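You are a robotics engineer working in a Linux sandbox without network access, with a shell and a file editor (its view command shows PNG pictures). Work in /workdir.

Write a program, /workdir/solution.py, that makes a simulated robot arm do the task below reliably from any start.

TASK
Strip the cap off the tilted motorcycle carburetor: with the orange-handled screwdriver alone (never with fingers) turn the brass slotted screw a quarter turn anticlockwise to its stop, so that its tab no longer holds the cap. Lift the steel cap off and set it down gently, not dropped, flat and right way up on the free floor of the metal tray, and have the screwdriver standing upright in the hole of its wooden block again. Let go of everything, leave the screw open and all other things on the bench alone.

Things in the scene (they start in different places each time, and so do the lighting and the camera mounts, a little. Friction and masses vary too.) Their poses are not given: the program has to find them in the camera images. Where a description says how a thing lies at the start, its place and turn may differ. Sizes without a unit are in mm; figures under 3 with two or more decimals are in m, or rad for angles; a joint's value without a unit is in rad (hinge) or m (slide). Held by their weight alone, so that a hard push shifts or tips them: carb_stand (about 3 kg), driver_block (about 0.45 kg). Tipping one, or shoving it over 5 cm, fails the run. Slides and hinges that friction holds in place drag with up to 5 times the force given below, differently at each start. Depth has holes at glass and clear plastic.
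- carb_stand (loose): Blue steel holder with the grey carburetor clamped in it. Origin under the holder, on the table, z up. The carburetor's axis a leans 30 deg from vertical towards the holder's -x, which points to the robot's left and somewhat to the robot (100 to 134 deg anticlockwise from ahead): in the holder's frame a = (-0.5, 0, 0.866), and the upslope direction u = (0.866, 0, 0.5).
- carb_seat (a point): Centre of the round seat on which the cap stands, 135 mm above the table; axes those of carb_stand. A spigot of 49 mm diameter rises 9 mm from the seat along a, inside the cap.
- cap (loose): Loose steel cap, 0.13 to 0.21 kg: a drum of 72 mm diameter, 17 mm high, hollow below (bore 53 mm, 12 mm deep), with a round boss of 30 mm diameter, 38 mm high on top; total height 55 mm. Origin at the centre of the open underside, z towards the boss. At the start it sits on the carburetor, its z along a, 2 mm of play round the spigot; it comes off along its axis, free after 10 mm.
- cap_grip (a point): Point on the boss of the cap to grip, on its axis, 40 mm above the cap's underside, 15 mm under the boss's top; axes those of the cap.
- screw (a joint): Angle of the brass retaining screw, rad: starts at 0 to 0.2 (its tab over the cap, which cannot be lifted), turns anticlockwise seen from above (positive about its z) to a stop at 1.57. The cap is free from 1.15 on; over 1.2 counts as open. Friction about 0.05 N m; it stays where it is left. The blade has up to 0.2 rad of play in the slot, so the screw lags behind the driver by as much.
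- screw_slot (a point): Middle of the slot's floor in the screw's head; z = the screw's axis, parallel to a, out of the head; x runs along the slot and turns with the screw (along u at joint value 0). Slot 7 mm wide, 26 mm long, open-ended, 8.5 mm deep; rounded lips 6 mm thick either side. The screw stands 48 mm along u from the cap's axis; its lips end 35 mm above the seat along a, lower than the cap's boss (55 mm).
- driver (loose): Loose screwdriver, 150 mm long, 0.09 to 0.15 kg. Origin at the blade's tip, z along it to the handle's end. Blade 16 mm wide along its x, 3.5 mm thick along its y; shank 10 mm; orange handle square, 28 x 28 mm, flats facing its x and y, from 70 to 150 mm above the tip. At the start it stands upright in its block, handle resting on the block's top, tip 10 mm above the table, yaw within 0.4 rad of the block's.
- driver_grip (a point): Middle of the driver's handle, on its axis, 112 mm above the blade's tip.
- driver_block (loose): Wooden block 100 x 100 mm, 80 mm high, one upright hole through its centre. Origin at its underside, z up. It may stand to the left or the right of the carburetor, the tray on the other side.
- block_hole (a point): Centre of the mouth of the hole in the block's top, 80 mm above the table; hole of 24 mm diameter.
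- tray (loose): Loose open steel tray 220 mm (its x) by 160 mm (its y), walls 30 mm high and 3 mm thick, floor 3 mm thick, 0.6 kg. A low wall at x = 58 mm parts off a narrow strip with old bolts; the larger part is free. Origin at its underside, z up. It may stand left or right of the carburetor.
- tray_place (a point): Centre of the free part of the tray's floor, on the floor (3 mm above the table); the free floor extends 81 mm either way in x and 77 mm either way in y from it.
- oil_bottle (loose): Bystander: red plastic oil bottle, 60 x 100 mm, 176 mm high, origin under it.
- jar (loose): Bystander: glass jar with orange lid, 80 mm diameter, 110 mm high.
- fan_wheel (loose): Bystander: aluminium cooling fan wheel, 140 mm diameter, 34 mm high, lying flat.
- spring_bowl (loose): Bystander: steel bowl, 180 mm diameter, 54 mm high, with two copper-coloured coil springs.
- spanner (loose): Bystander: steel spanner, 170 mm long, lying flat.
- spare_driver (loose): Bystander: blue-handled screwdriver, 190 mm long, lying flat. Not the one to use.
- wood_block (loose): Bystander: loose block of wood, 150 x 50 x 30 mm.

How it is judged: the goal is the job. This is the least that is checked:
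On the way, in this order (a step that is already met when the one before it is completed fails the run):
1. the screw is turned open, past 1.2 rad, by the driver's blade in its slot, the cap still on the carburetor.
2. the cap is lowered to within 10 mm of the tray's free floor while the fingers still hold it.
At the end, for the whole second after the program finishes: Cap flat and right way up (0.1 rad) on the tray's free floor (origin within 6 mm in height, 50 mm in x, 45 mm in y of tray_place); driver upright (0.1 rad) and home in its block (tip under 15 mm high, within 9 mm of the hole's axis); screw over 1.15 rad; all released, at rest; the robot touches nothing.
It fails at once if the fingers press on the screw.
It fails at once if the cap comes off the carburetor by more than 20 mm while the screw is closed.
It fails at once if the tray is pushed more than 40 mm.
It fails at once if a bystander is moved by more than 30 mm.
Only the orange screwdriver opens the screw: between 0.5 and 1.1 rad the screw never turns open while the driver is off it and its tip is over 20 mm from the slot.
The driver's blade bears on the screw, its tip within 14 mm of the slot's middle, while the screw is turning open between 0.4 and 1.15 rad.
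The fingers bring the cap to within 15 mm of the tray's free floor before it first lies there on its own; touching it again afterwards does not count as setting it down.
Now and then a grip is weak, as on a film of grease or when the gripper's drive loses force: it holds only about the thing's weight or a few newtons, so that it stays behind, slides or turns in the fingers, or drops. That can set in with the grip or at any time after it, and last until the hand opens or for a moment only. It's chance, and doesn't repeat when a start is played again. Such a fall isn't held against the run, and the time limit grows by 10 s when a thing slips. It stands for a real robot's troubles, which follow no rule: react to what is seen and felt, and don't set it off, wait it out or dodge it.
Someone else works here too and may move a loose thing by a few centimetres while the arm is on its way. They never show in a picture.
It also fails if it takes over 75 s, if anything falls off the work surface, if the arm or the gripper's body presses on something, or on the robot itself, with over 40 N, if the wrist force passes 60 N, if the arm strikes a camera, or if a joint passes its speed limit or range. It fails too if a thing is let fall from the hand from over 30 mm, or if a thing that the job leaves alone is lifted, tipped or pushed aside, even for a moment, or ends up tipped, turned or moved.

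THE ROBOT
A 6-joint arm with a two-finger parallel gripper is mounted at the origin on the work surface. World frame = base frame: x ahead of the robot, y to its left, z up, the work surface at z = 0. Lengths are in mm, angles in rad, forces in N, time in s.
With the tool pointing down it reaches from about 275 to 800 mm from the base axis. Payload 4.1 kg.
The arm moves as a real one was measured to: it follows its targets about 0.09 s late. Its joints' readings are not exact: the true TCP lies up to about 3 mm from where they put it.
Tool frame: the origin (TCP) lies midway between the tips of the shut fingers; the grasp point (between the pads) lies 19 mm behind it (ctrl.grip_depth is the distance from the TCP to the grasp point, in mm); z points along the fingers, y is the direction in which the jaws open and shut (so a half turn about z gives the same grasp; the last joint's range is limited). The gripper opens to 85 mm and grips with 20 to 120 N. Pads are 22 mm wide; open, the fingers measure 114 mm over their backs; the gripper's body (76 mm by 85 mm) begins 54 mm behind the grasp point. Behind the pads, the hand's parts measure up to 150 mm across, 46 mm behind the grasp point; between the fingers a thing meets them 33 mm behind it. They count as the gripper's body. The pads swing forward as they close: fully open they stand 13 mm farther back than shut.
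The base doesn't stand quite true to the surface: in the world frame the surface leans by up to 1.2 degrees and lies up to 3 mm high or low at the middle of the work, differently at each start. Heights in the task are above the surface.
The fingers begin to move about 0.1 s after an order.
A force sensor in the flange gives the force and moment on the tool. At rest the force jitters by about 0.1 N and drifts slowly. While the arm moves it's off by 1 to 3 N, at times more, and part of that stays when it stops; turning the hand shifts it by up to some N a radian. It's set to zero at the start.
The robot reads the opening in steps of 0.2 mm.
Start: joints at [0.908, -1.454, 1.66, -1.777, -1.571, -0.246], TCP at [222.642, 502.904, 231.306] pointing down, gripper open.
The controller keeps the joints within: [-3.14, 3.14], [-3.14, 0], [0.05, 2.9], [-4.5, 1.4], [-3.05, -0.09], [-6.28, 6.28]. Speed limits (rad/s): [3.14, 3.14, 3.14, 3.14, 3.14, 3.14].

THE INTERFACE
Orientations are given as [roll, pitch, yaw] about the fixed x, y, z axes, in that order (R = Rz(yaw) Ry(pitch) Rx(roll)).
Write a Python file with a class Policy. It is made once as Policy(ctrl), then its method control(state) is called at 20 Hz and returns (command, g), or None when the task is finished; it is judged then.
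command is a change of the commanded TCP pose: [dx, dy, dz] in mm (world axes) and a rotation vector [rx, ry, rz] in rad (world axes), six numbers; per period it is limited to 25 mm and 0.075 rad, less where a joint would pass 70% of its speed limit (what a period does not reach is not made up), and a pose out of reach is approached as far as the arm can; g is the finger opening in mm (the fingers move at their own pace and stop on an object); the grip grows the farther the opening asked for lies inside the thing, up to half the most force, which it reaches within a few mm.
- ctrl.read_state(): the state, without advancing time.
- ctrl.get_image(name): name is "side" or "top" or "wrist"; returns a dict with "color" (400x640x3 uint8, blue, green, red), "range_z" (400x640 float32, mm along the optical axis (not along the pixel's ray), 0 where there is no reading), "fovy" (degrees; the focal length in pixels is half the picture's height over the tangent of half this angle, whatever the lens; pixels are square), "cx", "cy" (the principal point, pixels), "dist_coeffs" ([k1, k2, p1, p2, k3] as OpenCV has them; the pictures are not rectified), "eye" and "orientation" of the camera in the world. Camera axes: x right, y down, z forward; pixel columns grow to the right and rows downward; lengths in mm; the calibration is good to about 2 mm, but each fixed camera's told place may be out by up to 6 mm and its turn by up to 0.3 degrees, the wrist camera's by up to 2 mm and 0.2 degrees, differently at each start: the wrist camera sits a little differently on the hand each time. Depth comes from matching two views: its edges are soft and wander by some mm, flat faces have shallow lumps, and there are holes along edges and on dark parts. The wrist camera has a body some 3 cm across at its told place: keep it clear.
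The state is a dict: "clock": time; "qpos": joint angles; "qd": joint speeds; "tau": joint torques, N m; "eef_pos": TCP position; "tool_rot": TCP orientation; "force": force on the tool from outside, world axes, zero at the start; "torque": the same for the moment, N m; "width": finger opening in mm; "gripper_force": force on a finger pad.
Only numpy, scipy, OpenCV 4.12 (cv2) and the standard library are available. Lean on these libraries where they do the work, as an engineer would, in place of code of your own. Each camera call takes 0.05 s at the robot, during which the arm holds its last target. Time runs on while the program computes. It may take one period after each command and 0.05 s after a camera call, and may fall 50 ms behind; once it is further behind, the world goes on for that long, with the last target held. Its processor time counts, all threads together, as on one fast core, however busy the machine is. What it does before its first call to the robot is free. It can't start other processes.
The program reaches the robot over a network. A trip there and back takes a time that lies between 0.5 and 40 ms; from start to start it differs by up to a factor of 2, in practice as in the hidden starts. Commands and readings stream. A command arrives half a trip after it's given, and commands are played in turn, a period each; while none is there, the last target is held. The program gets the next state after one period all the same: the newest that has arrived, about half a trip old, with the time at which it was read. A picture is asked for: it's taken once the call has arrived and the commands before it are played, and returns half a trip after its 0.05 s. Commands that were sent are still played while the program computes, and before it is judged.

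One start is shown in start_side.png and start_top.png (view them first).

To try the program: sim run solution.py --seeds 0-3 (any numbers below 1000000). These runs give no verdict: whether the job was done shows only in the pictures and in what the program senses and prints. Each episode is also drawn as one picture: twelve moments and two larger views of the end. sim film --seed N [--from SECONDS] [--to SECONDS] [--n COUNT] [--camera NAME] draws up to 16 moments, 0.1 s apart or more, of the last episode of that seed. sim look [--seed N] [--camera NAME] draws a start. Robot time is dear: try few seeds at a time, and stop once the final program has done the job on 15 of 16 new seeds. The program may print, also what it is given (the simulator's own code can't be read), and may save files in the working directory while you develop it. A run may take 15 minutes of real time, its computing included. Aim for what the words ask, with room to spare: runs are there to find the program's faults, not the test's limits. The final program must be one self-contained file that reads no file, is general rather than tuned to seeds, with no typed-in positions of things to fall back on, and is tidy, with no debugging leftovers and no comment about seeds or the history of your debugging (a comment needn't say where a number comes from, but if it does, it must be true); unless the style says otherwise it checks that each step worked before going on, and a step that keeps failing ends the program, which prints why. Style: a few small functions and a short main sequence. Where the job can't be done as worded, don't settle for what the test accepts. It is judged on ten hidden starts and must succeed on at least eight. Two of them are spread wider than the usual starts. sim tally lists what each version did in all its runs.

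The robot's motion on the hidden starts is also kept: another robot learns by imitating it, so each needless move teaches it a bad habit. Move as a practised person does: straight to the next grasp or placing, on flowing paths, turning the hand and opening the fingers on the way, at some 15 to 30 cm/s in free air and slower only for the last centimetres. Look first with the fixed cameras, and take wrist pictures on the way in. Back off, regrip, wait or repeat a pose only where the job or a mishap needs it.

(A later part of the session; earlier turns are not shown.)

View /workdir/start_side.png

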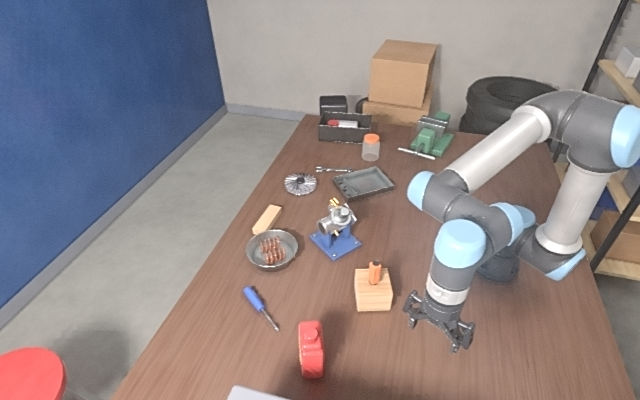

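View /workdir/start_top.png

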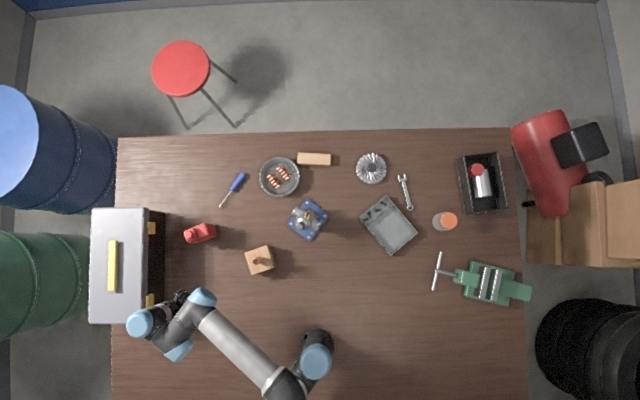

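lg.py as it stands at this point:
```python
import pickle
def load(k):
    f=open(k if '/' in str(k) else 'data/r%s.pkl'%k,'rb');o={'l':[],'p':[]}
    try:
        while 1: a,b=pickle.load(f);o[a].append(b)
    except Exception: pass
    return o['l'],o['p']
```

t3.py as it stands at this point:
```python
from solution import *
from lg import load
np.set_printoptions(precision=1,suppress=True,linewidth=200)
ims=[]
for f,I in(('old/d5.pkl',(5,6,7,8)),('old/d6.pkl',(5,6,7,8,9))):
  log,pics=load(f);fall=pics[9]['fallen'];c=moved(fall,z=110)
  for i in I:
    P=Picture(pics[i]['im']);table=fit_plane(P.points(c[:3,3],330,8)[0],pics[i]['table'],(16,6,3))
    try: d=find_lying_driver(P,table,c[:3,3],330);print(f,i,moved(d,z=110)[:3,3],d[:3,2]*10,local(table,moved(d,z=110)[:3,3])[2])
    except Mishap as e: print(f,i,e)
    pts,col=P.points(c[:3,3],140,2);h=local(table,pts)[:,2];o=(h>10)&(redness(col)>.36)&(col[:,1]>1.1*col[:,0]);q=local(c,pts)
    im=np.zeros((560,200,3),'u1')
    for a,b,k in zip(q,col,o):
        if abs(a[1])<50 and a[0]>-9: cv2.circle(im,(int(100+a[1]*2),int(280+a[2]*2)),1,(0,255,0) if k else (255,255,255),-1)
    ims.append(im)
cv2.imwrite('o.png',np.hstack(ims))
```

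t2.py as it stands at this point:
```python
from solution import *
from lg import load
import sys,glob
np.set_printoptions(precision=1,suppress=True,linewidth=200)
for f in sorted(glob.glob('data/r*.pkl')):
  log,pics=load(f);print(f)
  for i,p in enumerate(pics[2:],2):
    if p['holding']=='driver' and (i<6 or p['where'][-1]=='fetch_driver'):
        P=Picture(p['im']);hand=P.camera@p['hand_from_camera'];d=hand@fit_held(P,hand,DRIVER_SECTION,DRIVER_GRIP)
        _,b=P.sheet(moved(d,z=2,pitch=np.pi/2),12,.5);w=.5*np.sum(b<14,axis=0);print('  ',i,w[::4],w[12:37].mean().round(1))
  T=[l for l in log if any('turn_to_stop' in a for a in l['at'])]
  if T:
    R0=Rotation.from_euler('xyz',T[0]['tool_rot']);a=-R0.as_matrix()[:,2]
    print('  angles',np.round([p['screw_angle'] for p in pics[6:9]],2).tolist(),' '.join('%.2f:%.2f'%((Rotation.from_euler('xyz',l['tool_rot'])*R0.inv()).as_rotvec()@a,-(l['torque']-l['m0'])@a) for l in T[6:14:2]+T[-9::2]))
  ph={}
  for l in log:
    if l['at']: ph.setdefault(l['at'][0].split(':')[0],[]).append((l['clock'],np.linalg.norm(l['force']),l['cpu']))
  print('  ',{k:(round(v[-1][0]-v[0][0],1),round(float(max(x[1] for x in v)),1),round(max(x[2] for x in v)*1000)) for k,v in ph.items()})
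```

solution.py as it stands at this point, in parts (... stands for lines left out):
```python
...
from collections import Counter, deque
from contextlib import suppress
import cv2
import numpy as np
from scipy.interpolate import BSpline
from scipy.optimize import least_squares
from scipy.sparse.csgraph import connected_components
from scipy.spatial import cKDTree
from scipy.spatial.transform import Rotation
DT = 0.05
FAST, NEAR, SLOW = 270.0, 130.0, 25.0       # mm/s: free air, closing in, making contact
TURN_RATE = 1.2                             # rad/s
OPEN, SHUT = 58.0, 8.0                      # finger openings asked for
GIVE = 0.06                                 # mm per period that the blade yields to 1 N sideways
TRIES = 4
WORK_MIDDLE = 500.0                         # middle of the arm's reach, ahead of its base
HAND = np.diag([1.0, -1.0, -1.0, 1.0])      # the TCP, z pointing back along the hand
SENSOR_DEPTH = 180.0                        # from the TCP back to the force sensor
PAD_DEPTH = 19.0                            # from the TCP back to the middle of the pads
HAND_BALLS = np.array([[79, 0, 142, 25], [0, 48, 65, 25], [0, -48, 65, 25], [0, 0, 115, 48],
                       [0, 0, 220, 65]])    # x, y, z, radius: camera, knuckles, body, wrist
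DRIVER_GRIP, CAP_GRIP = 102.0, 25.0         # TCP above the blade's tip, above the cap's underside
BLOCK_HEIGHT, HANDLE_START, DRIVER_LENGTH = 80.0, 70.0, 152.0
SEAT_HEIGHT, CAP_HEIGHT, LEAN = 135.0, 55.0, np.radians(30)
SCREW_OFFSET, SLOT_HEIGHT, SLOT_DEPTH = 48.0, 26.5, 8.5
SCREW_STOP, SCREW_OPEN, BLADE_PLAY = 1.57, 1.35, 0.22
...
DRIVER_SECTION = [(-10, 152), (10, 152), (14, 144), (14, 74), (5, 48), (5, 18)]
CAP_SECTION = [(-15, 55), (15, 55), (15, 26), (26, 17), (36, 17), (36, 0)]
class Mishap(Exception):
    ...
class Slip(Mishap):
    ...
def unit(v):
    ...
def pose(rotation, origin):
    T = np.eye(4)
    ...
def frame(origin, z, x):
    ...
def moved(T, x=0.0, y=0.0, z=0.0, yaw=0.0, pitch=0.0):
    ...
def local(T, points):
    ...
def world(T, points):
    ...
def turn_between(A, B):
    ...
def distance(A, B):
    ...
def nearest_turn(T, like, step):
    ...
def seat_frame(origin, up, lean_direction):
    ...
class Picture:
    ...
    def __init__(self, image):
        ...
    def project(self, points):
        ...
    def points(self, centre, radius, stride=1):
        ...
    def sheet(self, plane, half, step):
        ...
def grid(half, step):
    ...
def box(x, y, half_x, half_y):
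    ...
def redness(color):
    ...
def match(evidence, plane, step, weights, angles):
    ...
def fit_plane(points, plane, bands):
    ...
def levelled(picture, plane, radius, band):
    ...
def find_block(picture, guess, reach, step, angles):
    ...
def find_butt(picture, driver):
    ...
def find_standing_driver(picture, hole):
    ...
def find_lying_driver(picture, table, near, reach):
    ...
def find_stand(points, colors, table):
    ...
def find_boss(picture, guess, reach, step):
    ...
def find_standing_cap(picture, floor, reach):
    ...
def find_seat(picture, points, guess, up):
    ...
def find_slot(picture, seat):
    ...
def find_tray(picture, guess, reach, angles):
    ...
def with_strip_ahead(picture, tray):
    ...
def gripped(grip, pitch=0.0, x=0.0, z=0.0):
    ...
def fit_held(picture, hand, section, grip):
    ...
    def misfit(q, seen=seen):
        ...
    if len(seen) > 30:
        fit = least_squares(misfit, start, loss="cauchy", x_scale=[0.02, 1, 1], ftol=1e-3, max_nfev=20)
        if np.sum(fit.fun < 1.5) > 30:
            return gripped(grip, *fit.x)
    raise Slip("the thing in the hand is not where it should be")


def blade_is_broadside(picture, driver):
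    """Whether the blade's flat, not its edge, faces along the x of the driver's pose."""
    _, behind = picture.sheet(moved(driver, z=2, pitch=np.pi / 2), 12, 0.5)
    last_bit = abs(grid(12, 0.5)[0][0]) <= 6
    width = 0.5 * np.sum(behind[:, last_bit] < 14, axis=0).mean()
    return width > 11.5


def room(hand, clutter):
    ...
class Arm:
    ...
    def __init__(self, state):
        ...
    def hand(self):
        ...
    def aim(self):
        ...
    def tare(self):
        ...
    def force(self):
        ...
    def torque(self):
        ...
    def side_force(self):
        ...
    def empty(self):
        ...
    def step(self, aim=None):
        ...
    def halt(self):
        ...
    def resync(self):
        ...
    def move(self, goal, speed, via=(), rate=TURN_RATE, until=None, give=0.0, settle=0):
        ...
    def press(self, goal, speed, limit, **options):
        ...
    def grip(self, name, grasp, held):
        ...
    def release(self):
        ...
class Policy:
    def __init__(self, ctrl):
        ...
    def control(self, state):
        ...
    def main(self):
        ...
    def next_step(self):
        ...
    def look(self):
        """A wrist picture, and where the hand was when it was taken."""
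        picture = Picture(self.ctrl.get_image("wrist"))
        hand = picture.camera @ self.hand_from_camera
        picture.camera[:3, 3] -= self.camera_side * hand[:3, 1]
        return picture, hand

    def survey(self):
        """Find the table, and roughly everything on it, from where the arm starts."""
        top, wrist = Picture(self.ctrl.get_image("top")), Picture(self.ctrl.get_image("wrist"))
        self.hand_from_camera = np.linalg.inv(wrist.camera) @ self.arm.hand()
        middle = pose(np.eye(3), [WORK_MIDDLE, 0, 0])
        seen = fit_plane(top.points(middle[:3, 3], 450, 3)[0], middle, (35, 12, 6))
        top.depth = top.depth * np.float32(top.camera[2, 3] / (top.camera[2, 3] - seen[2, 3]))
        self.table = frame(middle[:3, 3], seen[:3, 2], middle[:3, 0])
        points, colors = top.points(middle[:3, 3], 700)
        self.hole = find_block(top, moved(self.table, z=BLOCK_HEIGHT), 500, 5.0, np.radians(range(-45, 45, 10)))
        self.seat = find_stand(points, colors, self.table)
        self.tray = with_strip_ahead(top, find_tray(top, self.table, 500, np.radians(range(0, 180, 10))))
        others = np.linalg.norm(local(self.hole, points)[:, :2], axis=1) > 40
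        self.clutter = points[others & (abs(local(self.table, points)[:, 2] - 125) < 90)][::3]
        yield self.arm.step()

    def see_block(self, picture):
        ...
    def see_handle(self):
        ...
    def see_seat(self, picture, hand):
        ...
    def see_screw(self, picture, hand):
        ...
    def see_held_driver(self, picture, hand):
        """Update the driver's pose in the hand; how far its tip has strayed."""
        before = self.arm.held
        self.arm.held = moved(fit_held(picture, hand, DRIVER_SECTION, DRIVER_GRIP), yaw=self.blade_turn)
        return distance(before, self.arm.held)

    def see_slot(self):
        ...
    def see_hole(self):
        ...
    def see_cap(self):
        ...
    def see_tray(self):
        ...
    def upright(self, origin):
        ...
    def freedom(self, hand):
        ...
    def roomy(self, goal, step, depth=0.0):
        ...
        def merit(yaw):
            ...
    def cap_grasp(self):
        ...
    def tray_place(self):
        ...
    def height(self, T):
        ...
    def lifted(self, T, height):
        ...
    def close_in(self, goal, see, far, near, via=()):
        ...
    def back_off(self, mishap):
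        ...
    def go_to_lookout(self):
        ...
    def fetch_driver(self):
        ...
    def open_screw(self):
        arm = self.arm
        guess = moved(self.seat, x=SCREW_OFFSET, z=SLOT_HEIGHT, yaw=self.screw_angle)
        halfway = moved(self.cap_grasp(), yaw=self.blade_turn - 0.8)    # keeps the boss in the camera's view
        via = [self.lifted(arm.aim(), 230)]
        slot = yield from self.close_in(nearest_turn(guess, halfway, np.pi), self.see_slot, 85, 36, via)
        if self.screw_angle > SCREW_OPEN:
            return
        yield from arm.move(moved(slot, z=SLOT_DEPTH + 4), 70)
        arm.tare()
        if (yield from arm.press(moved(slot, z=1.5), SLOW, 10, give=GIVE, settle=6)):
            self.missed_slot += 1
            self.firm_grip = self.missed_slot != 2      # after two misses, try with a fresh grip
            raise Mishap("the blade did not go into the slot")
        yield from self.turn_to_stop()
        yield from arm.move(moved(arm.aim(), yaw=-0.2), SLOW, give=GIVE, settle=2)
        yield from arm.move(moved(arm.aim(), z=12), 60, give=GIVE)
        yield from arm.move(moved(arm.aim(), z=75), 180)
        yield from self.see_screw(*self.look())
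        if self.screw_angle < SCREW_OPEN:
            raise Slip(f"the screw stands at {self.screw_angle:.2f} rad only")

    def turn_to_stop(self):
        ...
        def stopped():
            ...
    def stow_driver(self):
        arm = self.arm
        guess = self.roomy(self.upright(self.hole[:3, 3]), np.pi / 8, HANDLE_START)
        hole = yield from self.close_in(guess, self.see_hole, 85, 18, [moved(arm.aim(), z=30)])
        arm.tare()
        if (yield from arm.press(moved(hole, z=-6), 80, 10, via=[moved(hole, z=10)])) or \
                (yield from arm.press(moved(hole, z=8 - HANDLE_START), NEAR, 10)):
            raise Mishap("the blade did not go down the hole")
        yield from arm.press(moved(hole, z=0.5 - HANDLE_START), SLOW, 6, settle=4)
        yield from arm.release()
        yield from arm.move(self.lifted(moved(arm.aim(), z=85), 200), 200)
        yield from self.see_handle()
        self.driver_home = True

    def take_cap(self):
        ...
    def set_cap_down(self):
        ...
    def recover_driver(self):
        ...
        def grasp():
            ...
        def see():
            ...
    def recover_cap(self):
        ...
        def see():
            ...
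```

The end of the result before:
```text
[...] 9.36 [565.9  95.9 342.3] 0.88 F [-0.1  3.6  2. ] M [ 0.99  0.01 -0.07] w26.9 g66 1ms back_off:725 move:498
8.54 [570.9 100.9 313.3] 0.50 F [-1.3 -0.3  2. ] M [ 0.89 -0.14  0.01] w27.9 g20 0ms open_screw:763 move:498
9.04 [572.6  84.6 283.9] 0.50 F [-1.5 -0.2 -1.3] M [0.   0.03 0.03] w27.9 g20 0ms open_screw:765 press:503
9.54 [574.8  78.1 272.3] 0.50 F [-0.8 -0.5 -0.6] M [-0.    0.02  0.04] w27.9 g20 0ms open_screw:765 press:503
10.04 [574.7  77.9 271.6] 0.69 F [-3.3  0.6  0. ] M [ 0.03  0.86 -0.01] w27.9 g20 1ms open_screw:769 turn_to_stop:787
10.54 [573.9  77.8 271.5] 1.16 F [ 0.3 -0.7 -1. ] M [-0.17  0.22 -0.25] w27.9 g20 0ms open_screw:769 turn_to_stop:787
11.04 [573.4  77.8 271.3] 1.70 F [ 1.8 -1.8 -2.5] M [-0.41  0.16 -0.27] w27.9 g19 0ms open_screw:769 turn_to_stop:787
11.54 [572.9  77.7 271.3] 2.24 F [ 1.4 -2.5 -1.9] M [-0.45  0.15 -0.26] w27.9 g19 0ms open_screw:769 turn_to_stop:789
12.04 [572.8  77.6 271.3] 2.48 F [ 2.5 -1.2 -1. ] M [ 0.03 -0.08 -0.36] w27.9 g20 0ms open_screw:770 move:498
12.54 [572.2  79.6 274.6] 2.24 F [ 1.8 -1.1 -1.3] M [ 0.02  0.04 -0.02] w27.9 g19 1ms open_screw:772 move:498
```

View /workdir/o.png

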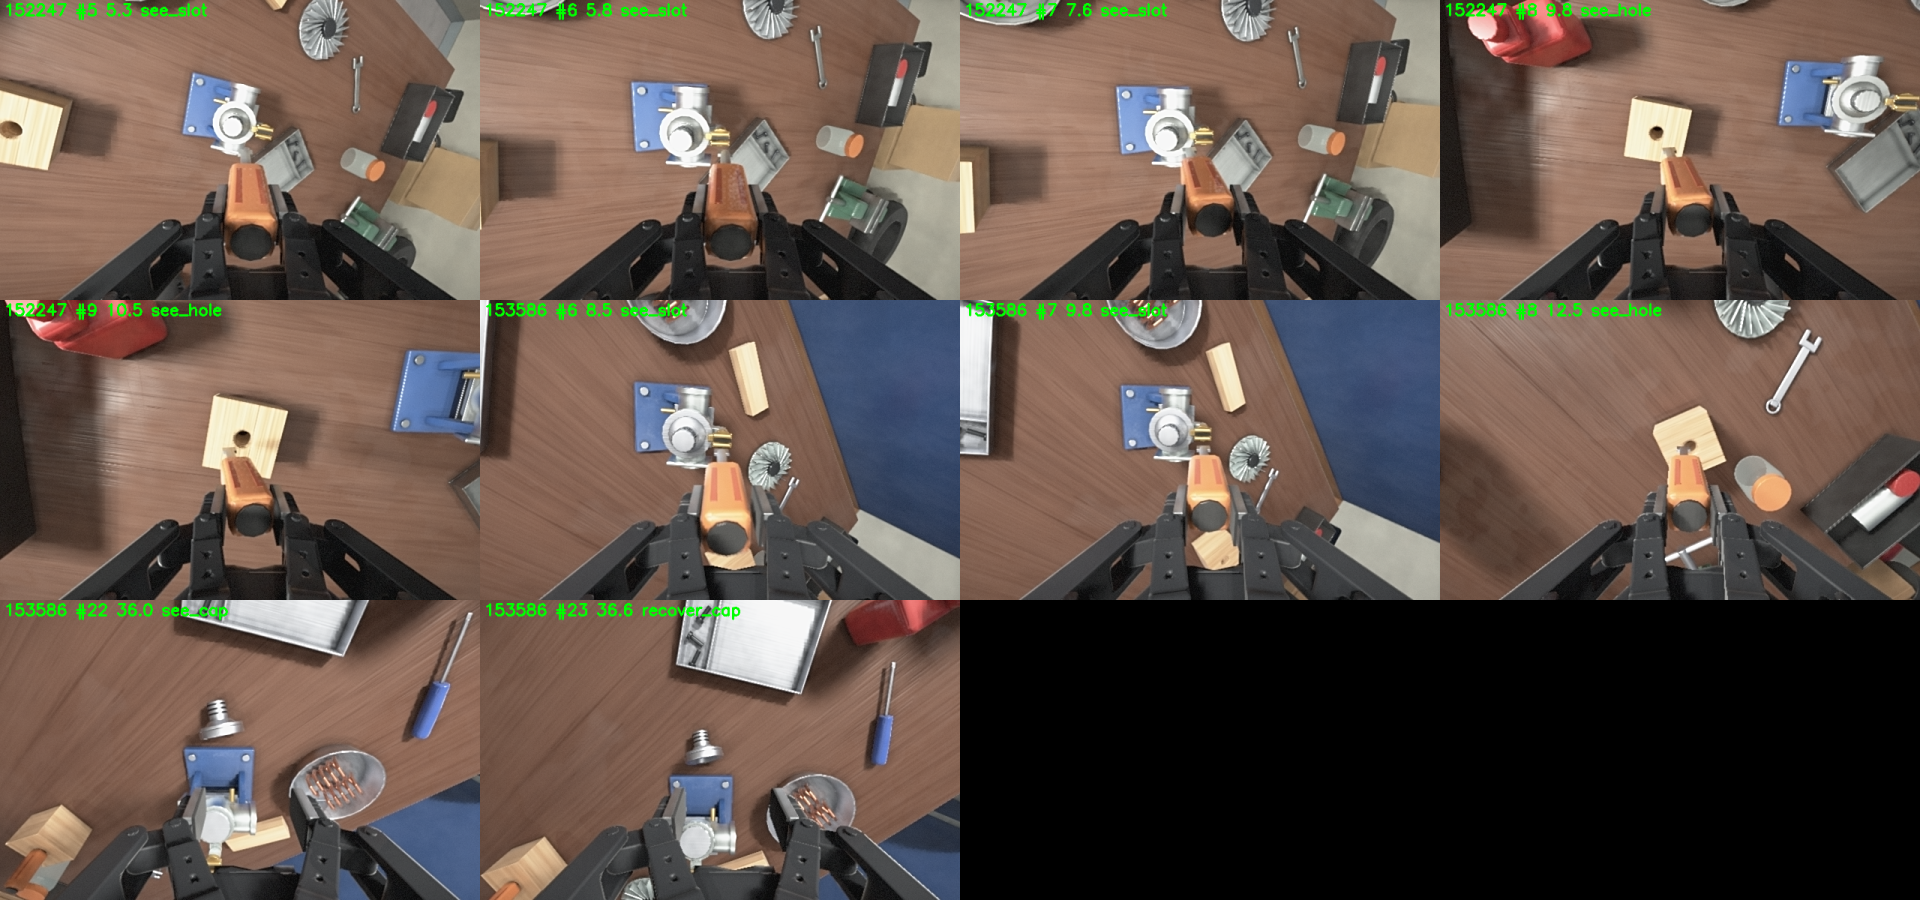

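```bash
cd /workdir; python3 - <<'E'
s=open('solution.py').read()
def rep(a,b):
    global s
    assert s.count(a)==1,(s.count(a),a)
    s=s.replace(a,b)
rep('''def blade_is_broadside(''','''def with_skew(picture, driver):
    """The held driver's pose, tipped sideways if its shank is seen well off the hand's middle."""
    x, y, z = local(driver, picture.points(moved(driver, z=30)[:3, 3], 35)[0]).T
    y = y[(abs(x - 4) < 4) & (abs(z - 30) < 12)]
    if len(y) < 15 or abs(np.median(y)) < 3:
        return driver
    pivot = DRIVER_LENGTH - 15
    skew = Rotation.from_euler("x", np.arctan2(np.median(y), pivot - 30)).as_matrix()
    return moved(driver @ pose(skew, [0, 0, pivot]), z=-pivot)


def blade_is_broadside(''')
rep('''        self.arm.held = moved(fit_held(picture, hand, DRIVER_SECTION, DRIVER_GRIP), yaw=self.blade_turn)
''','''        driver = hand @ fit_held(picture, hand, DRIVER_SECTION, DRIVER_GRIP)
        if not self.firm_grip:
            driver = with_skew(picture, driver)
        self.arm.held = moved(np.linalg.inv(hand) @ driver, yaw=self.blade_turn)
''')
rep("moved(hole, z=-6), 80, 10,","moved(hole, z=-5), 50 if self.firm_grip else SLOW, 10,")
rep('''        yield from arm.move(moved(slot, z=SLOT_DEPTH + 4), 70)
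        arm.tare()
        if (yield from arm.press(moved(slot, z=1.5), SLOW, 10, give=GIVE, settle=6)):
''','''        arm.tare()
        blocked = yield from arm.press(moved(slot, z=SLOT_DEPTH + 4), 60, 10)
        arm.tare()
        if blocked or (yield from arm.press(moved(slot, z=1.5), SLOW, 10, give=GIVE, settle=6)):
''')
open('solution.py','w').write(s)
E
cat > t3.py <<'E'
from solution import *
from lg import load
import glob
np.set_printoptions(precision=1,suppress=True,linewidth=200)
for f in glob.glob('data/r*.pkl'):
  log,pics=load(f);o=[]
  for i,p in enumerate(pics):
    if p['holding']=='driver':
        P=Picture(p['im']);hand=P.camera@p['hand_from_camera'];P.camera[:3,3]-=p['side']*hand[:3,1]
        d=hand@fit_held(P,hand,DRIVER_SECTION,DRIVER_GRIP);o.append(round(float(local(d,with_skew(P,d)[:3,3])[1]),1))
  print(f,o)
log,_=load(154535);t=np.array([l['clock'] for l in log]);p=np.array([l['eef_pos'] for l in log]);v=np.linalg.norm(np.diff(p,axis=0),axis=1)/np.diff(t)
im=np.full((800,1700,3),255,'u1')
for y in range(0,400,100): cv2.line(im,(0,400-y),(1700,400-y),(200,200,200))
cv2.polylines(im,[np.int32(np.c_[t[1:]*60,400-v])],False,(200,0,0));cv2.polylines(im,[np.int32(np.c_[t*60,[400-l['width'] for l in log]])],False,(0,0,200))
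cv2.polylines(im,[np.int32(np.c_[600-p[:,1],790-p[:,2]])],False,(0,120,0))
cv2.imwrite('o.png',im)
E
python3 t3.py; sed -n '/^class Arm/,$p' solution.py
```

View /workdir/o.png

```text
data/r152950.pkl [0.0, 0.0, 0.0, 0.0, 0.0, 0.0, 0.0, 0.0, 0.0]
data/r153703.pkl [0.0, 0.0, 0.0, 0.0, 0.0, 0.0, 0.0, 0.0, 0.0]
data/r154535.pkl [0.0, 0.0, 0.0, 0.0, 0.0, 0.0]
data/r153586.pkl [0.0, 0.0, 5.2, 0.0, 0.0, 0.0, 0.0, 0.0, 0.0, 0.0, 0.0, 0.0]
data/r153951.pkl [0.0, 0.0, 0.0, 0.0, 0.0, 0.0]
data/r152247.pkl [0.0, 0.0, 0.0, 19.8, 19.7, 20.0]
class Arm:
    """Leads the hand, or the thing in it, along paths that a moving average keeps smooth."""

    def __init__(self, state):
        self.state = state
        self.sent = self.hand()
        self.recent = deque([self.sent] * 6, maxlen=6)
        self.opening = OPEN
        self.pressed = False
        self.holding = None                 # name of the thing in the fingers
        self.held = np.eye(4)               # its pose in the hand
        self.tare()

    def hand(self):
        rotation = Rotation.from_euler("xyz", self.state["tool_rot"]).as_matrix()
        return pose(rotation, self.state["eef_pos"]) @ HAND

    def aim(self):
        return self.recent[-1] @ self.held

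    def tare(self):
        self.force_zero, self.torque_zero = self.state["force"], self.state["torque"]

    def force(self):
        return self.state["force"] - self.force_zero

    def torque(self):
        return self.state["torque"] - self.torque_zero

    def side_force(self):
        """Sideways force on the held thing's end, from the moment, which drifts less than the force."""
        lever = self.hand()[:3, :3] @ (self.held[:3, 3] - [0, 0, SENSOR_DEPTH]) / 1000
        return np.cross(self.torque(), lever) / (lever @ lever)

    def empty(self):
        return self.state["width"] < 20

    def step(self, aim=None):
        if self.holding and self.empty():
            raise Slip(f"the {self.holding} has slipped out of the fingers")
        if distance(self.sent, self.hand()) > 80 or np.linalg.norm(turn_between(self.sent, self.hand())) > 0.4:
            self.resync()
            raise Mishap("the arm does not follow")
        was_pressed, self.pressed = self.pressed, np.linalg.norm(self.state["force"]) > 28
        if self.pressed and not was_pressed:
            self.halt()
            raise Mishap("the hand has bumped into something")
        self.recent.append(self.recent[-1] if aim is None else aim @ np.linalg.inv(self.held))
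        poses = np.array(self.recent)
        target = pose(Rotation.from_matrix(poses[:, :3, :3]).mean().as_matrix(), poses[:, :3, 3].mean(axis=0))
        command = np.r_[target[:3, 3] - self.sent[:3, 3], turn_between(self.sent, target)]
        command /= max(1.0, np.linalg.norm(command[:3]) / 22, np.linalg.norm(command[3:]) / 0.07)
        self.sent = pose(Rotation.from_rotvec(command[3:]).as_matrix() @ self.sent[:3, :3],
                         self.sent[:3, 3] + command[:3])
        return command, self.opening

    def halt(self):
        """Stop where the hand is now."""
        self.recent.extend([self.hand()] * len(self.recent))

    def resync(self):
        """Take the hand's pose for the commanded one, forgetting what the arm could not reach."""
        self.sent = self.hand()
        self.halt()

    def move(self, goal, speed, via=(), rate=TURN_RATE, until=None, give=0.0, settle=0):
        """Lead the thing to goal on a curve that the poses via shape; True if until() cut it short."""
        start = self.aim()
        controls = np.array([start, *via, goal])[:, :3, 3]
        degree = min(2, len(controls) - 1)
        knots = np.r_[[0] * degree, np.linspace(0, 1, len(controls) - degree + 1), [1] * degree]
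        curve = BSpline(knots, controls, degree)(np.linspace(0, 1, 200))
        along = np.r_[0, np.cumsum(np.linalg.norm(np.diff(curve, axis=0), axis=1) + 1e-9)]
        turn = turn_between(start, goal)
        twist = turn @ self.sent[:3, 2]
        if abs(twist) > 1 and abs(self.state["qpos"][5] - twist) > 4.8:    # spare the last joint's range
            turn -= 2 * np.pi * unit(turn)
        periods = int(np.ceil(max(along[-1] / speed, np.linalg.norm(turn) / rate) / DT))
        yielded = np.zeros(3)
        for share in np.r_[np.linspace(0, 1, periods + 1)[1:], [1] * settle]:
            if until and until():
                self.halt()
                return True
            if give:
                push = self.side_force()
                nudge = give * push * max(0.0, 1 - 1.5 / (np.linalg.norm(push) + 1e-9))
                yielded += nudge
                self.recent.extend([pose(np.eye(3), nudge) @ T for T in self.recent])
            origin = [np.interp(share * along[-1], along, c) for c in curve.T] + yielded
            yield self.step(pose(Rotation.from_rotvec(share * turn).as_matrix() @ start[:3, :3], origin))
        return False

    def press(self, goal, speed, limit, **options):
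        """Move to goal; True if a force of over limit along its z axis stopped it."""
        return (yield from self.move(goal, speed, until=lambda: abs(self.force() @ goal[:3, 2]) > limit, **options))

    def grip(self, name, grasp, held):
        """Come down onto grasp and close the fingers on a thing about 28 mm wide."""
        self.tare()
        via = [moved(grasp, z=local(grasp, self.aim()[:3, 3])[2] - 12)]
        if (yield from self.press(grasp, NEAR, 12, via=via, settle=3)):
            raise Mishap(f"the fingers met something on the way to the {name}")
        self.opening = SHUT
        widths = deque([OPEN] * 3, maxlen=3)
        for _ in range(30):
            yield self.step()
            widths.append(self.state["width"])
            if max(widths) < 40 and np.ptp(widths) < 0.3:
                break
        if abs(self.state["width"] - 28) > 4 or self.state["gripper_force"] < 20:
            raise Slip(f"the fingers did not close firmly on the {name}")
        self.holding, self.held = name, held

    def release(self):
        self.opening, self.holding, self.held = OPEN, None, np.eye(4)
        for _ in range(20):
            if self.state["width"] > OPEN - 16:
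                break
            yield self.step()


# ---------------------------------------------------------------- the job

class Policy:
    def __init__(self, ctrl):
        self.ctrl = ctrl
        self.arm = None
        self.program = self.main()
        self.camera_side = 0.0              # the wrist camera's mounting error across the fingers
        self.blade_turn = 0.0               # a quarter turn if the fingers close along the blade
        self.screw_angle = 0.1
        self.missed_slot = 0
        self.driver_home = self.firm_grip = self.cap_on_seat = True
        self.cap_in_tray = False

    def control(self, state):
        self.arm = self.arm or Arm(state)
        self.arm.state = state
        return next(self.program, None)

    def main(self):
        failures, step = Counter(), self.survey
        while step:
            try:
                yield from step()
            except Mishap as mishap:
                print(f"{self.arm.state['clock']:.1f} s, {step.__name__}: {mishap}")
                failures[step] += 1
                if failures[step] == TRIES:
                    print(f"Giving up: {step.__name__} failed {TRIES} times.")
                    return
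                if step == self.survey:
                    continue
                yield from self.back_off(mishap)
            step = self.next_step()

    def next_step(self):
        """Without mishaps: fetch_driver, open_screw, stow_driver, take_cap, set_cap_down."""
        closed = self.screw_angle < SCREW_OPEN
        if self.arm.holding == "driver":
            return self.open_screw if closed and self.firm_grip else self.stow_driver
        if self.arm.holding == "cap":
            return self.set_cap_down
        if not self.driver_home:
            return self.recover_driver
        if closed:
            return self.fetch_driver
        if self.cap_on_seat:
            return self.take_cap
        return None if self.cap_in_tray else self.recover_cap

    # ------------------------------------------------------------ looking

    def look(self):
        """A wrist picture, and where the hand was when it was taken."""
        picture = Picture(self.ctrl.get_image("wrist"))
        hand = picture.camera @ self.hand_from_camera
        picture.camera[:3, 3] -= self.camera_side * hand[:3, 1]
        return picture, hand

    def survey(self):
        """Find the table, and roughly everything on it, from where the arm starts."""
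        top, wrist = Picture(self.ctrl.get_image("top")), Picture(self.ctrl.get_image("wrist"))
        self.hand_from_camera = np.linalg.inv(wrist.camera) @ self.arm.hand()
        middle = pose(np.eye(3), [WORK_MIDDLE, 0, 0])
        seen = fit_plane(top.points(middle[:3, 3], 450, 3)[0], middle, (35, 12, 6))
        top.depth = top.depth * np.float32(top.camera[2, 3] / (top.camera[2, 3] - seen[2, 3]))
        self.table = frame(middle[:3, 3], seen[:3, 2], middle[:3, 0])
        points, colors = top.points(middle[:3, 3], 700)
        self.hole = find_block(top, moved(self.table, z=BLOCK_HEIGHT), 500, 5.0, np.radians(range(-45, 45, 10)))
        self.seat = find_stand(points, colors, self.table)
        self.tray = with_strip_ahead(top, find_tray(top, self.table, 500, np.radians(range(0, 180, 10))))
        others = np.linalg.norm(local(self.hole, points)[:, :2], axis=1) > 40
        self.clutter = points[others & (abs(local(self.table, points)[:, 2] - 125) < 90)][::3]
        yield self.arm.step()

    def see_block(self, picture):
        hole = levelled(picture, frame(self.hole[:3, 3], self.table[:3, 2], self.hole[:3, 0]), 90, 14)
        hole = find_block(picture, hole, 70, 4.0, np.radians(range(-40, 41, 8)))
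        self.hole = find_block(picture, hole, 4, 1.0, np.radians([-3, 0, 3]))

    def see_handle(self):
        """The grasp on the driver that stands in the block."""
        picture, _ = self.look()
        self.table = fit_plane(picture.points(self.hole[:3, 3], 330, 8)[0], self.table, (16, 6, 3))
        self.see_block(picture)
        yield self.arm.step()
        driver = find_standing_driver(picture, self.hole)
        return moved(nearest_turn(driver, self.arm.aim(), np.pi / 2), z=DRIVER_GRIP)

    def see_seat(self, picture, hand):
        points, _ = picture.points(moved(self.seat, z=35)[:3, 3], 110, 2)
        p = local(hand @ self.arm.held, points)
        own = (p[:, 2] > -self.arm.held[2, 3] - 3) | (p[:, 2] > -3) & (np.hypot(p[:, 0], p[:, 1]) < 25)
        self.seat = find_seat(picture, points[~own], self.seat, self.table[:3, 2])

    def see_screw(self, picture, hand):
        """Update the screw's angle; the slot's pose."""
        self.see_seat(picture, hand)
        yield self.arm.step()
        slot, self.screw_angle = find_slot(picture, self.seat)
        return slot

    def see_held_driver(self, picture, hand):
        """Update the driver's pose in the hand; how far its tip has strayed."""
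        before = self.arm.held
        driver = hand @ fit_held(picture, hand, DRIVER_SECTION, DRIVER_GRIP)
        if not self.firm_grip:
            driver = with_skew(picture, driver)
        self.arm.held = moved(np.linalg.inv(hand) @ driver, yaw=self.blade_turn)
        return distance(before, self.arm.held)

    def see_slot(self):
        picture, hand = self.look()
        if self.see_held_driver(picture, hand) > 8:
            raise Slip("the driver has shifted in the fingers")
        return nearest_turn((yield from self.see_screw(picture, hand)), self.arm.aim(), np.pi)

    def see_hole(self):
        picture, hand = self.look()
        self.see_held_driver(picture, hand)
        yield self.arm.step()
        if picture.project(self.hole[:3, 3])[1] > 50:       # a slanted hand sees the hole late
            self.see_block(picture)
        return self.upright(self.hole[:3, 3])

    def see_cap(self):
        self.see_seat(*self.look())
        yield self.arm.step()
        return self.cap_grasp()

    def see_tray(self):
        picture, hand = self.look()
        self.arm.held = fit_held(picture, hand, CAP_SECTION, CAP_GRIP)
        yield self.arm.step()
        self.tray = find_tray(picture, self.tray, 70, np.radians(range(-24, 25, 6)))
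        return levelled(picture, self.tray_place(), 70, 12)

    # ------------------------------------------------------------ poses

    def upright(self, origin):
        """The led thing stood upright at origin with the least turn."""
        aim, up = Rotation.from_matrix(self.arm.aim()[:3, :3]), self.table[:3, 2]
        return pose((Rotation.align_vectors(up, aim.apply([0, 0, 1]))[0] * aim).as_matrix(), origin)

    def freedom(self, hand):
        """Margin, up to 20 mm, that a hand pose leaves to things about and to the arm's reach."""
        reach = np.linalg.norm(moved(hand, z=270)[:2, 3])
        return min(room(hand, self.clutter), reach - 270, 800 - reach, 20)

    def roomy(self, goal, step, depth=0.0):
        """goal, turned by as few steps as leave the hand room when it is depth farther down."""
        def merit(yaw):
            return self.freedom(moved(goal, z=-depth, yaw=yaw) @ np.linalg.inv(self.arm.held)) - abs(yaw)

        return moved(goal, yaw=max(np.arange(-np.pi + step, np.pi, step), key=merit))

    def cap_grasp(self):
        """The fingers close across the slope, clear of the screw; the camera is downslope."""
        return moved(self.seat, z=CAP_GRIP, yaw=np.pi)

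    def tray_place(self):
        return self.upright(moved(self.tray, x=-26, z=3)[:3, 3])

    def height(self, T):
        return local(self.table, T[:3, 3])[2]

    def lifted(self, T, height):
        """T raised to the given height, unless it is higher."""
        return pose(np.eye(3), max(0, height - self.height(T)) * self.table[:3, 2]) @ T

    # ------------------------------------------------------------ moving

    def close_in(self, goal, see, far, near, via=()):
        """Swing over to goal and come down its z axis to near, correcting it by see() on the way."""
        arm = self.arm
        above = local(goal, arm.aim()[:3, 3])
        if np.hypot(*above[:2]) > 25:
            yield from arm.move(moved(goal, z=far), FAST, [*via, moved(goal, z=far + 35)])
        else:
            yield from arm.move(moved(goal, z=np.clip(above[2], near, far)), FAST)
        goal = yield from see()
        for _ in range(TRIES):
            hand_goal = goal @ np.linalg.inv(arm.held)
            yield from arm.move(moved(goal, z=near), NEAR)
            goal = yield from see()
            if distance(hand_goal @ arm.held, goal) < 6:
                return goal
        raise Mishap("the goal does not keep still")

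    def back_off(self, mishap):
        """After a mishap: open the fingers unless they hold something loose, and get clear."""
        arm = self.arm
        self.firm_grip &= not isinstance(mishap, Slip)
        try:
            if not arm.holding or arm.empty() or self.cap_on_seat and arm.holding == "cap":
                yield from arm.release()
            height = self.height(arm.aim())
            rise = max(60, 110 - height) if arm.holding else max(10, 225 - height)
            yield from arm.move(moved(arm.aim(), z=rise), 180, settle=10)
            arm.resync()
        except Mishap as another:
            yield from self.back_off(another)

    def go_to_lookout(self):
        """Rise to look down on the place where something fell; that place."""
        lookout = self.upright(world(self.table, [*local(self.table, self.arm.aim()[:3, 3])[:2], 290]))
        yield from self.arm.move(lookout, FAST, settle=6)
        return moved(lookout, z=-290)

    # ------------------------------------------------------------ the steps

    def fetch_driver(self):
        arm = self.arm
        guess = moved(nearest_turn(self.hole, arm.aim(), np.pi / 2), z=DRIVER_GRIP - HANDLE_START)
        via = [self.lifted(arm.aim(), 230)]
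        grasp = yield from self.close_in(self.roomy(guess, np.pi / 2), self.see_handle, 115, 58, via)
        yield from arm.grip("driver", grasp, gripped(DRIVER_GRIP))
        self.driver_home, self.firm_grip, self.blade_turn = False, True, 0.0
        yield from arm.move(moved(arm.aim(), z=HANDLE_START + 75), 220)
        picture, hand = self.look()
        if self.see_held_driver(picture, hand) > 10:
            raise Slip("the driver has shifted in the fingers")
        driver = hand @ arm.held
        side = local(driver, find_butt(picture, driver)[:3, 3])[1]
        self.camera_side += side            # the fingers centre the handle: any offset is the camera's
        self.blade_turn = np.pi / 2 * blade_is_broadside(picture, moved(driver, y=side))
        arm.held = moved(arm.held, yaw=self.blade_turn)

    def open_screw(self):
        arm = self.arm
        guess = moved(self.seat, x=SCREW_OFFSET, z=SLOT_HEIGHT, yaw=self.screw_angle)
        halfway = moved(self.cap_grasp(), yaw=self.blade_turn - 0.8)    # keeps the boss in the camera's view
        via = [self.lifted(arm.aim(), 230)]
        slot = yield from self.close_in(nearest_turn(guess, halfway, np.pi), self.see_slot, 85, 36, via)
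        if self.screw_angle > SCREW_OPEN:
            return
        arm.tare()
        blocked = yield from arm.press(moved(slot, z=SLOT_DEPTH + 4), 60, 10)
        arm.tare()
        if blocked or (yield from arm.press(moved(slot, z=1.5), SLOW, 10, give=GIVE, settle=6)):
            self.missed_slot += 1
            self.firm_grip = self.missed_slot != 2      # after two misses, try with a fresh grip
            raise Mishap("the blade did not go into the slot")
        yield from self.turn_to_stop()
        yield from arm.move(moved(arm.aim(), yaw=-0.2), SLOW, give=GIVE, settle=2)
        yield from arm.move(moved(arm.aim(), z=12), 60, give=GIVE)
        yield from arm.move(moved(arm.aim(), z=75), 180)
        yield from self.see_screw(*self.look())
        if self.screw_angle < SCREW_OPEN:
            raise Slip(f"the screw stands at {self.screw_angle:.2f} rad only")

    def turn_to_stop(self):
        """Turn briskly, then slowly until the moment rises over the screw's drag."""
        arm = self.arm
        axis, drag, limit = arm.aim()[:3, 2], [], 0.7

        def stopped():
            drag.append(-arm.torque() @ axis)
            return drag[-1] > limit or arm.state["width"] > 31

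        brisk = max(SCREW_STOP - self.screw_angle + BLADE_PLAY, 0.05)
        if not (yield from arm.move(moved(arm.aim(), yaw=brisk), SLOW, rate=1.0, until=stopped, give=GIVE)):
            limit = np.percentile(drag, 80) + 0.12
            yield from arm.move(moved(arm.aim(), yaw=0.45), SLOW, rate=0.45, until=stopped, give=GIVE)
        if arm.state["width"] > 31:
            raise Slip("the handle has forced the fingers open")

    def stow_driver(self):
        arm = self.arm
        guess = self.roomy(self.upright(self.hole[:3, 3]), np.pi / 8, HANDLE_START)
        hole = yield from self.close_in(guess, self.see_hole, 85, 18, [moved(arm.aim(), z=30)])
        arm.tare()
        if (yield from arm.press(moved(hole, z=-5), 50 if self.firm_grip else SLOW, 10, via=[moved(hole, z=10)])) or \
                (yield from arm.press(moved(hole, z=8 - HANDLE_START), NEAR, 10)):
            raise Mishap("the blade did not go down the hole")
        yield from arm.press(moved(hole, z=0.5 - HANDLE_START), SLOW, 6, settle=4)
        yield from arm.release()
        yield from arm.move(self.lifted(moved(arm.aim(), z=85), 200), 200)
        yield from self.see_handle()
        self.driver_home = True

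    def take_cap(self):
        arm = self.arm
        via = [self.lifted(arm.aim(), 240)]
        grasp = yield from self.close_in(self.cap_grasp(), self.see_cap, 100, 45, via)
        yield from arm.grip("cap", grasp, gripped(CAP_GRIP))
        if (yield from arm.press(moved(arm.aim(), z=14), 50, 20)):
            raise Mishap("the cap does not come off")
        yield from arm.move(moved(arm.aim(), z=32), NEAR)
        self.cap_on_seat = False

    def set_cap_down(self):
        arm = self.arm
        guess = self.roomy(self.tray_place(), np.pi / 8)
        spot = yield from self.close_in(guess, self.see_tray, 120, 50, [moved(arm.aim(), z=75)])
        arm.tare()
        if (yield from arm.press(moved(spot, z=4), NEAR, 10, via=[moved(spot, z=30)], settle=3)):
            raise Mishap("the cap met something above the tray's floor")
        yield from arm.press(moved(spot, z=-4), 10, 4, settle=4)
        yield from arm.release()
        yield from arm.move(moved(arm.aim(), z=70), NEAR, settle=5)
        cap = find_standing_cap(self.look()[0], spot, 30)
        self.cap_in_tray = distance(cap, spot) < 25

    # ------------------------------------------------------------ after a drop

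    def recover_driver(self):
        """The driver either fell back into its block, or is picked up aslant so as to be stood in it."""
        arm = self.arm
        with suppress(Mishap):
            yield from self.see_handle()
            self.driver_home = True
            return
        below = yield from self.go_to_lookout()
        self.fallen = find_lying_driver(self.look()[0], self.table, below[:3, 3], 330)
        incline = np.arccos(self.fallen[:3, 2] @ self.table[:3, 2])
        grips = [gripped(DRIVER_GRIP - 6, min(lean - incline, 0)) for lean in np.radians([45, 35, 28])]
        held = max(grips, key=lambda grip: self.freedom(self.fallen @ np.linalg.inv(grip)))

        def grasp():
            return moved(self.fallen, x=8) @ np.linalg.inv(held)    # high on the handle: fingers off the table

        def see():
            self.fallen = find_lying_driver(self.look()[0], self.table, moved(self.fallen, z=110)[:3, 3], 140)
            yield arm.step()
            return grasp()

        if self.freedom(grasp()) < -5:
            raise Mishap("there is no room to pick up the fallen driver")
        over = self.lifted(grasp(), 220)
        yield from arm.grip("driver", (yield from self.close_in(grasp(), see, 110, 60, [over])), held)
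        self.firm_grip, self.blade_turn = False, 0.0
        yield from arm.move(self.lifted(arm.aim(), 230), FAST)

    def recover_cap(self):
        """The cap either fell back onto its seat, or is picked up from where it stands."""
        arm = self.arm
        with suppress(Mishap):
            yield from self.see_cap()
            self.cap_on_seat = True
            return
        below = yield from self.go_to_lookout()
        self.fallen = find_standing_cap(self.look()[0], moved(below, z=1.5), 260)

        def see():
            self.fallen = find_standing_cap(self.look()[0], self.fallen, 50)
            yield arm.step()
            return self.upright(moved(self.fallen, z=CAP_GRIP)[:3, 3])

        guess = self.roomy(self.upright(moved(self.fallen, z=CAP_GRIP)[:3, 3]), np.pi / 8)
        grasp = yield from self.close_in(guess, see, 110, 45)
        yield from arm.grip("cap", grasp, gripped(CAP_GRIP))
        yield from arm.move(moved(arm.aim(), z=60), NEAR)
```

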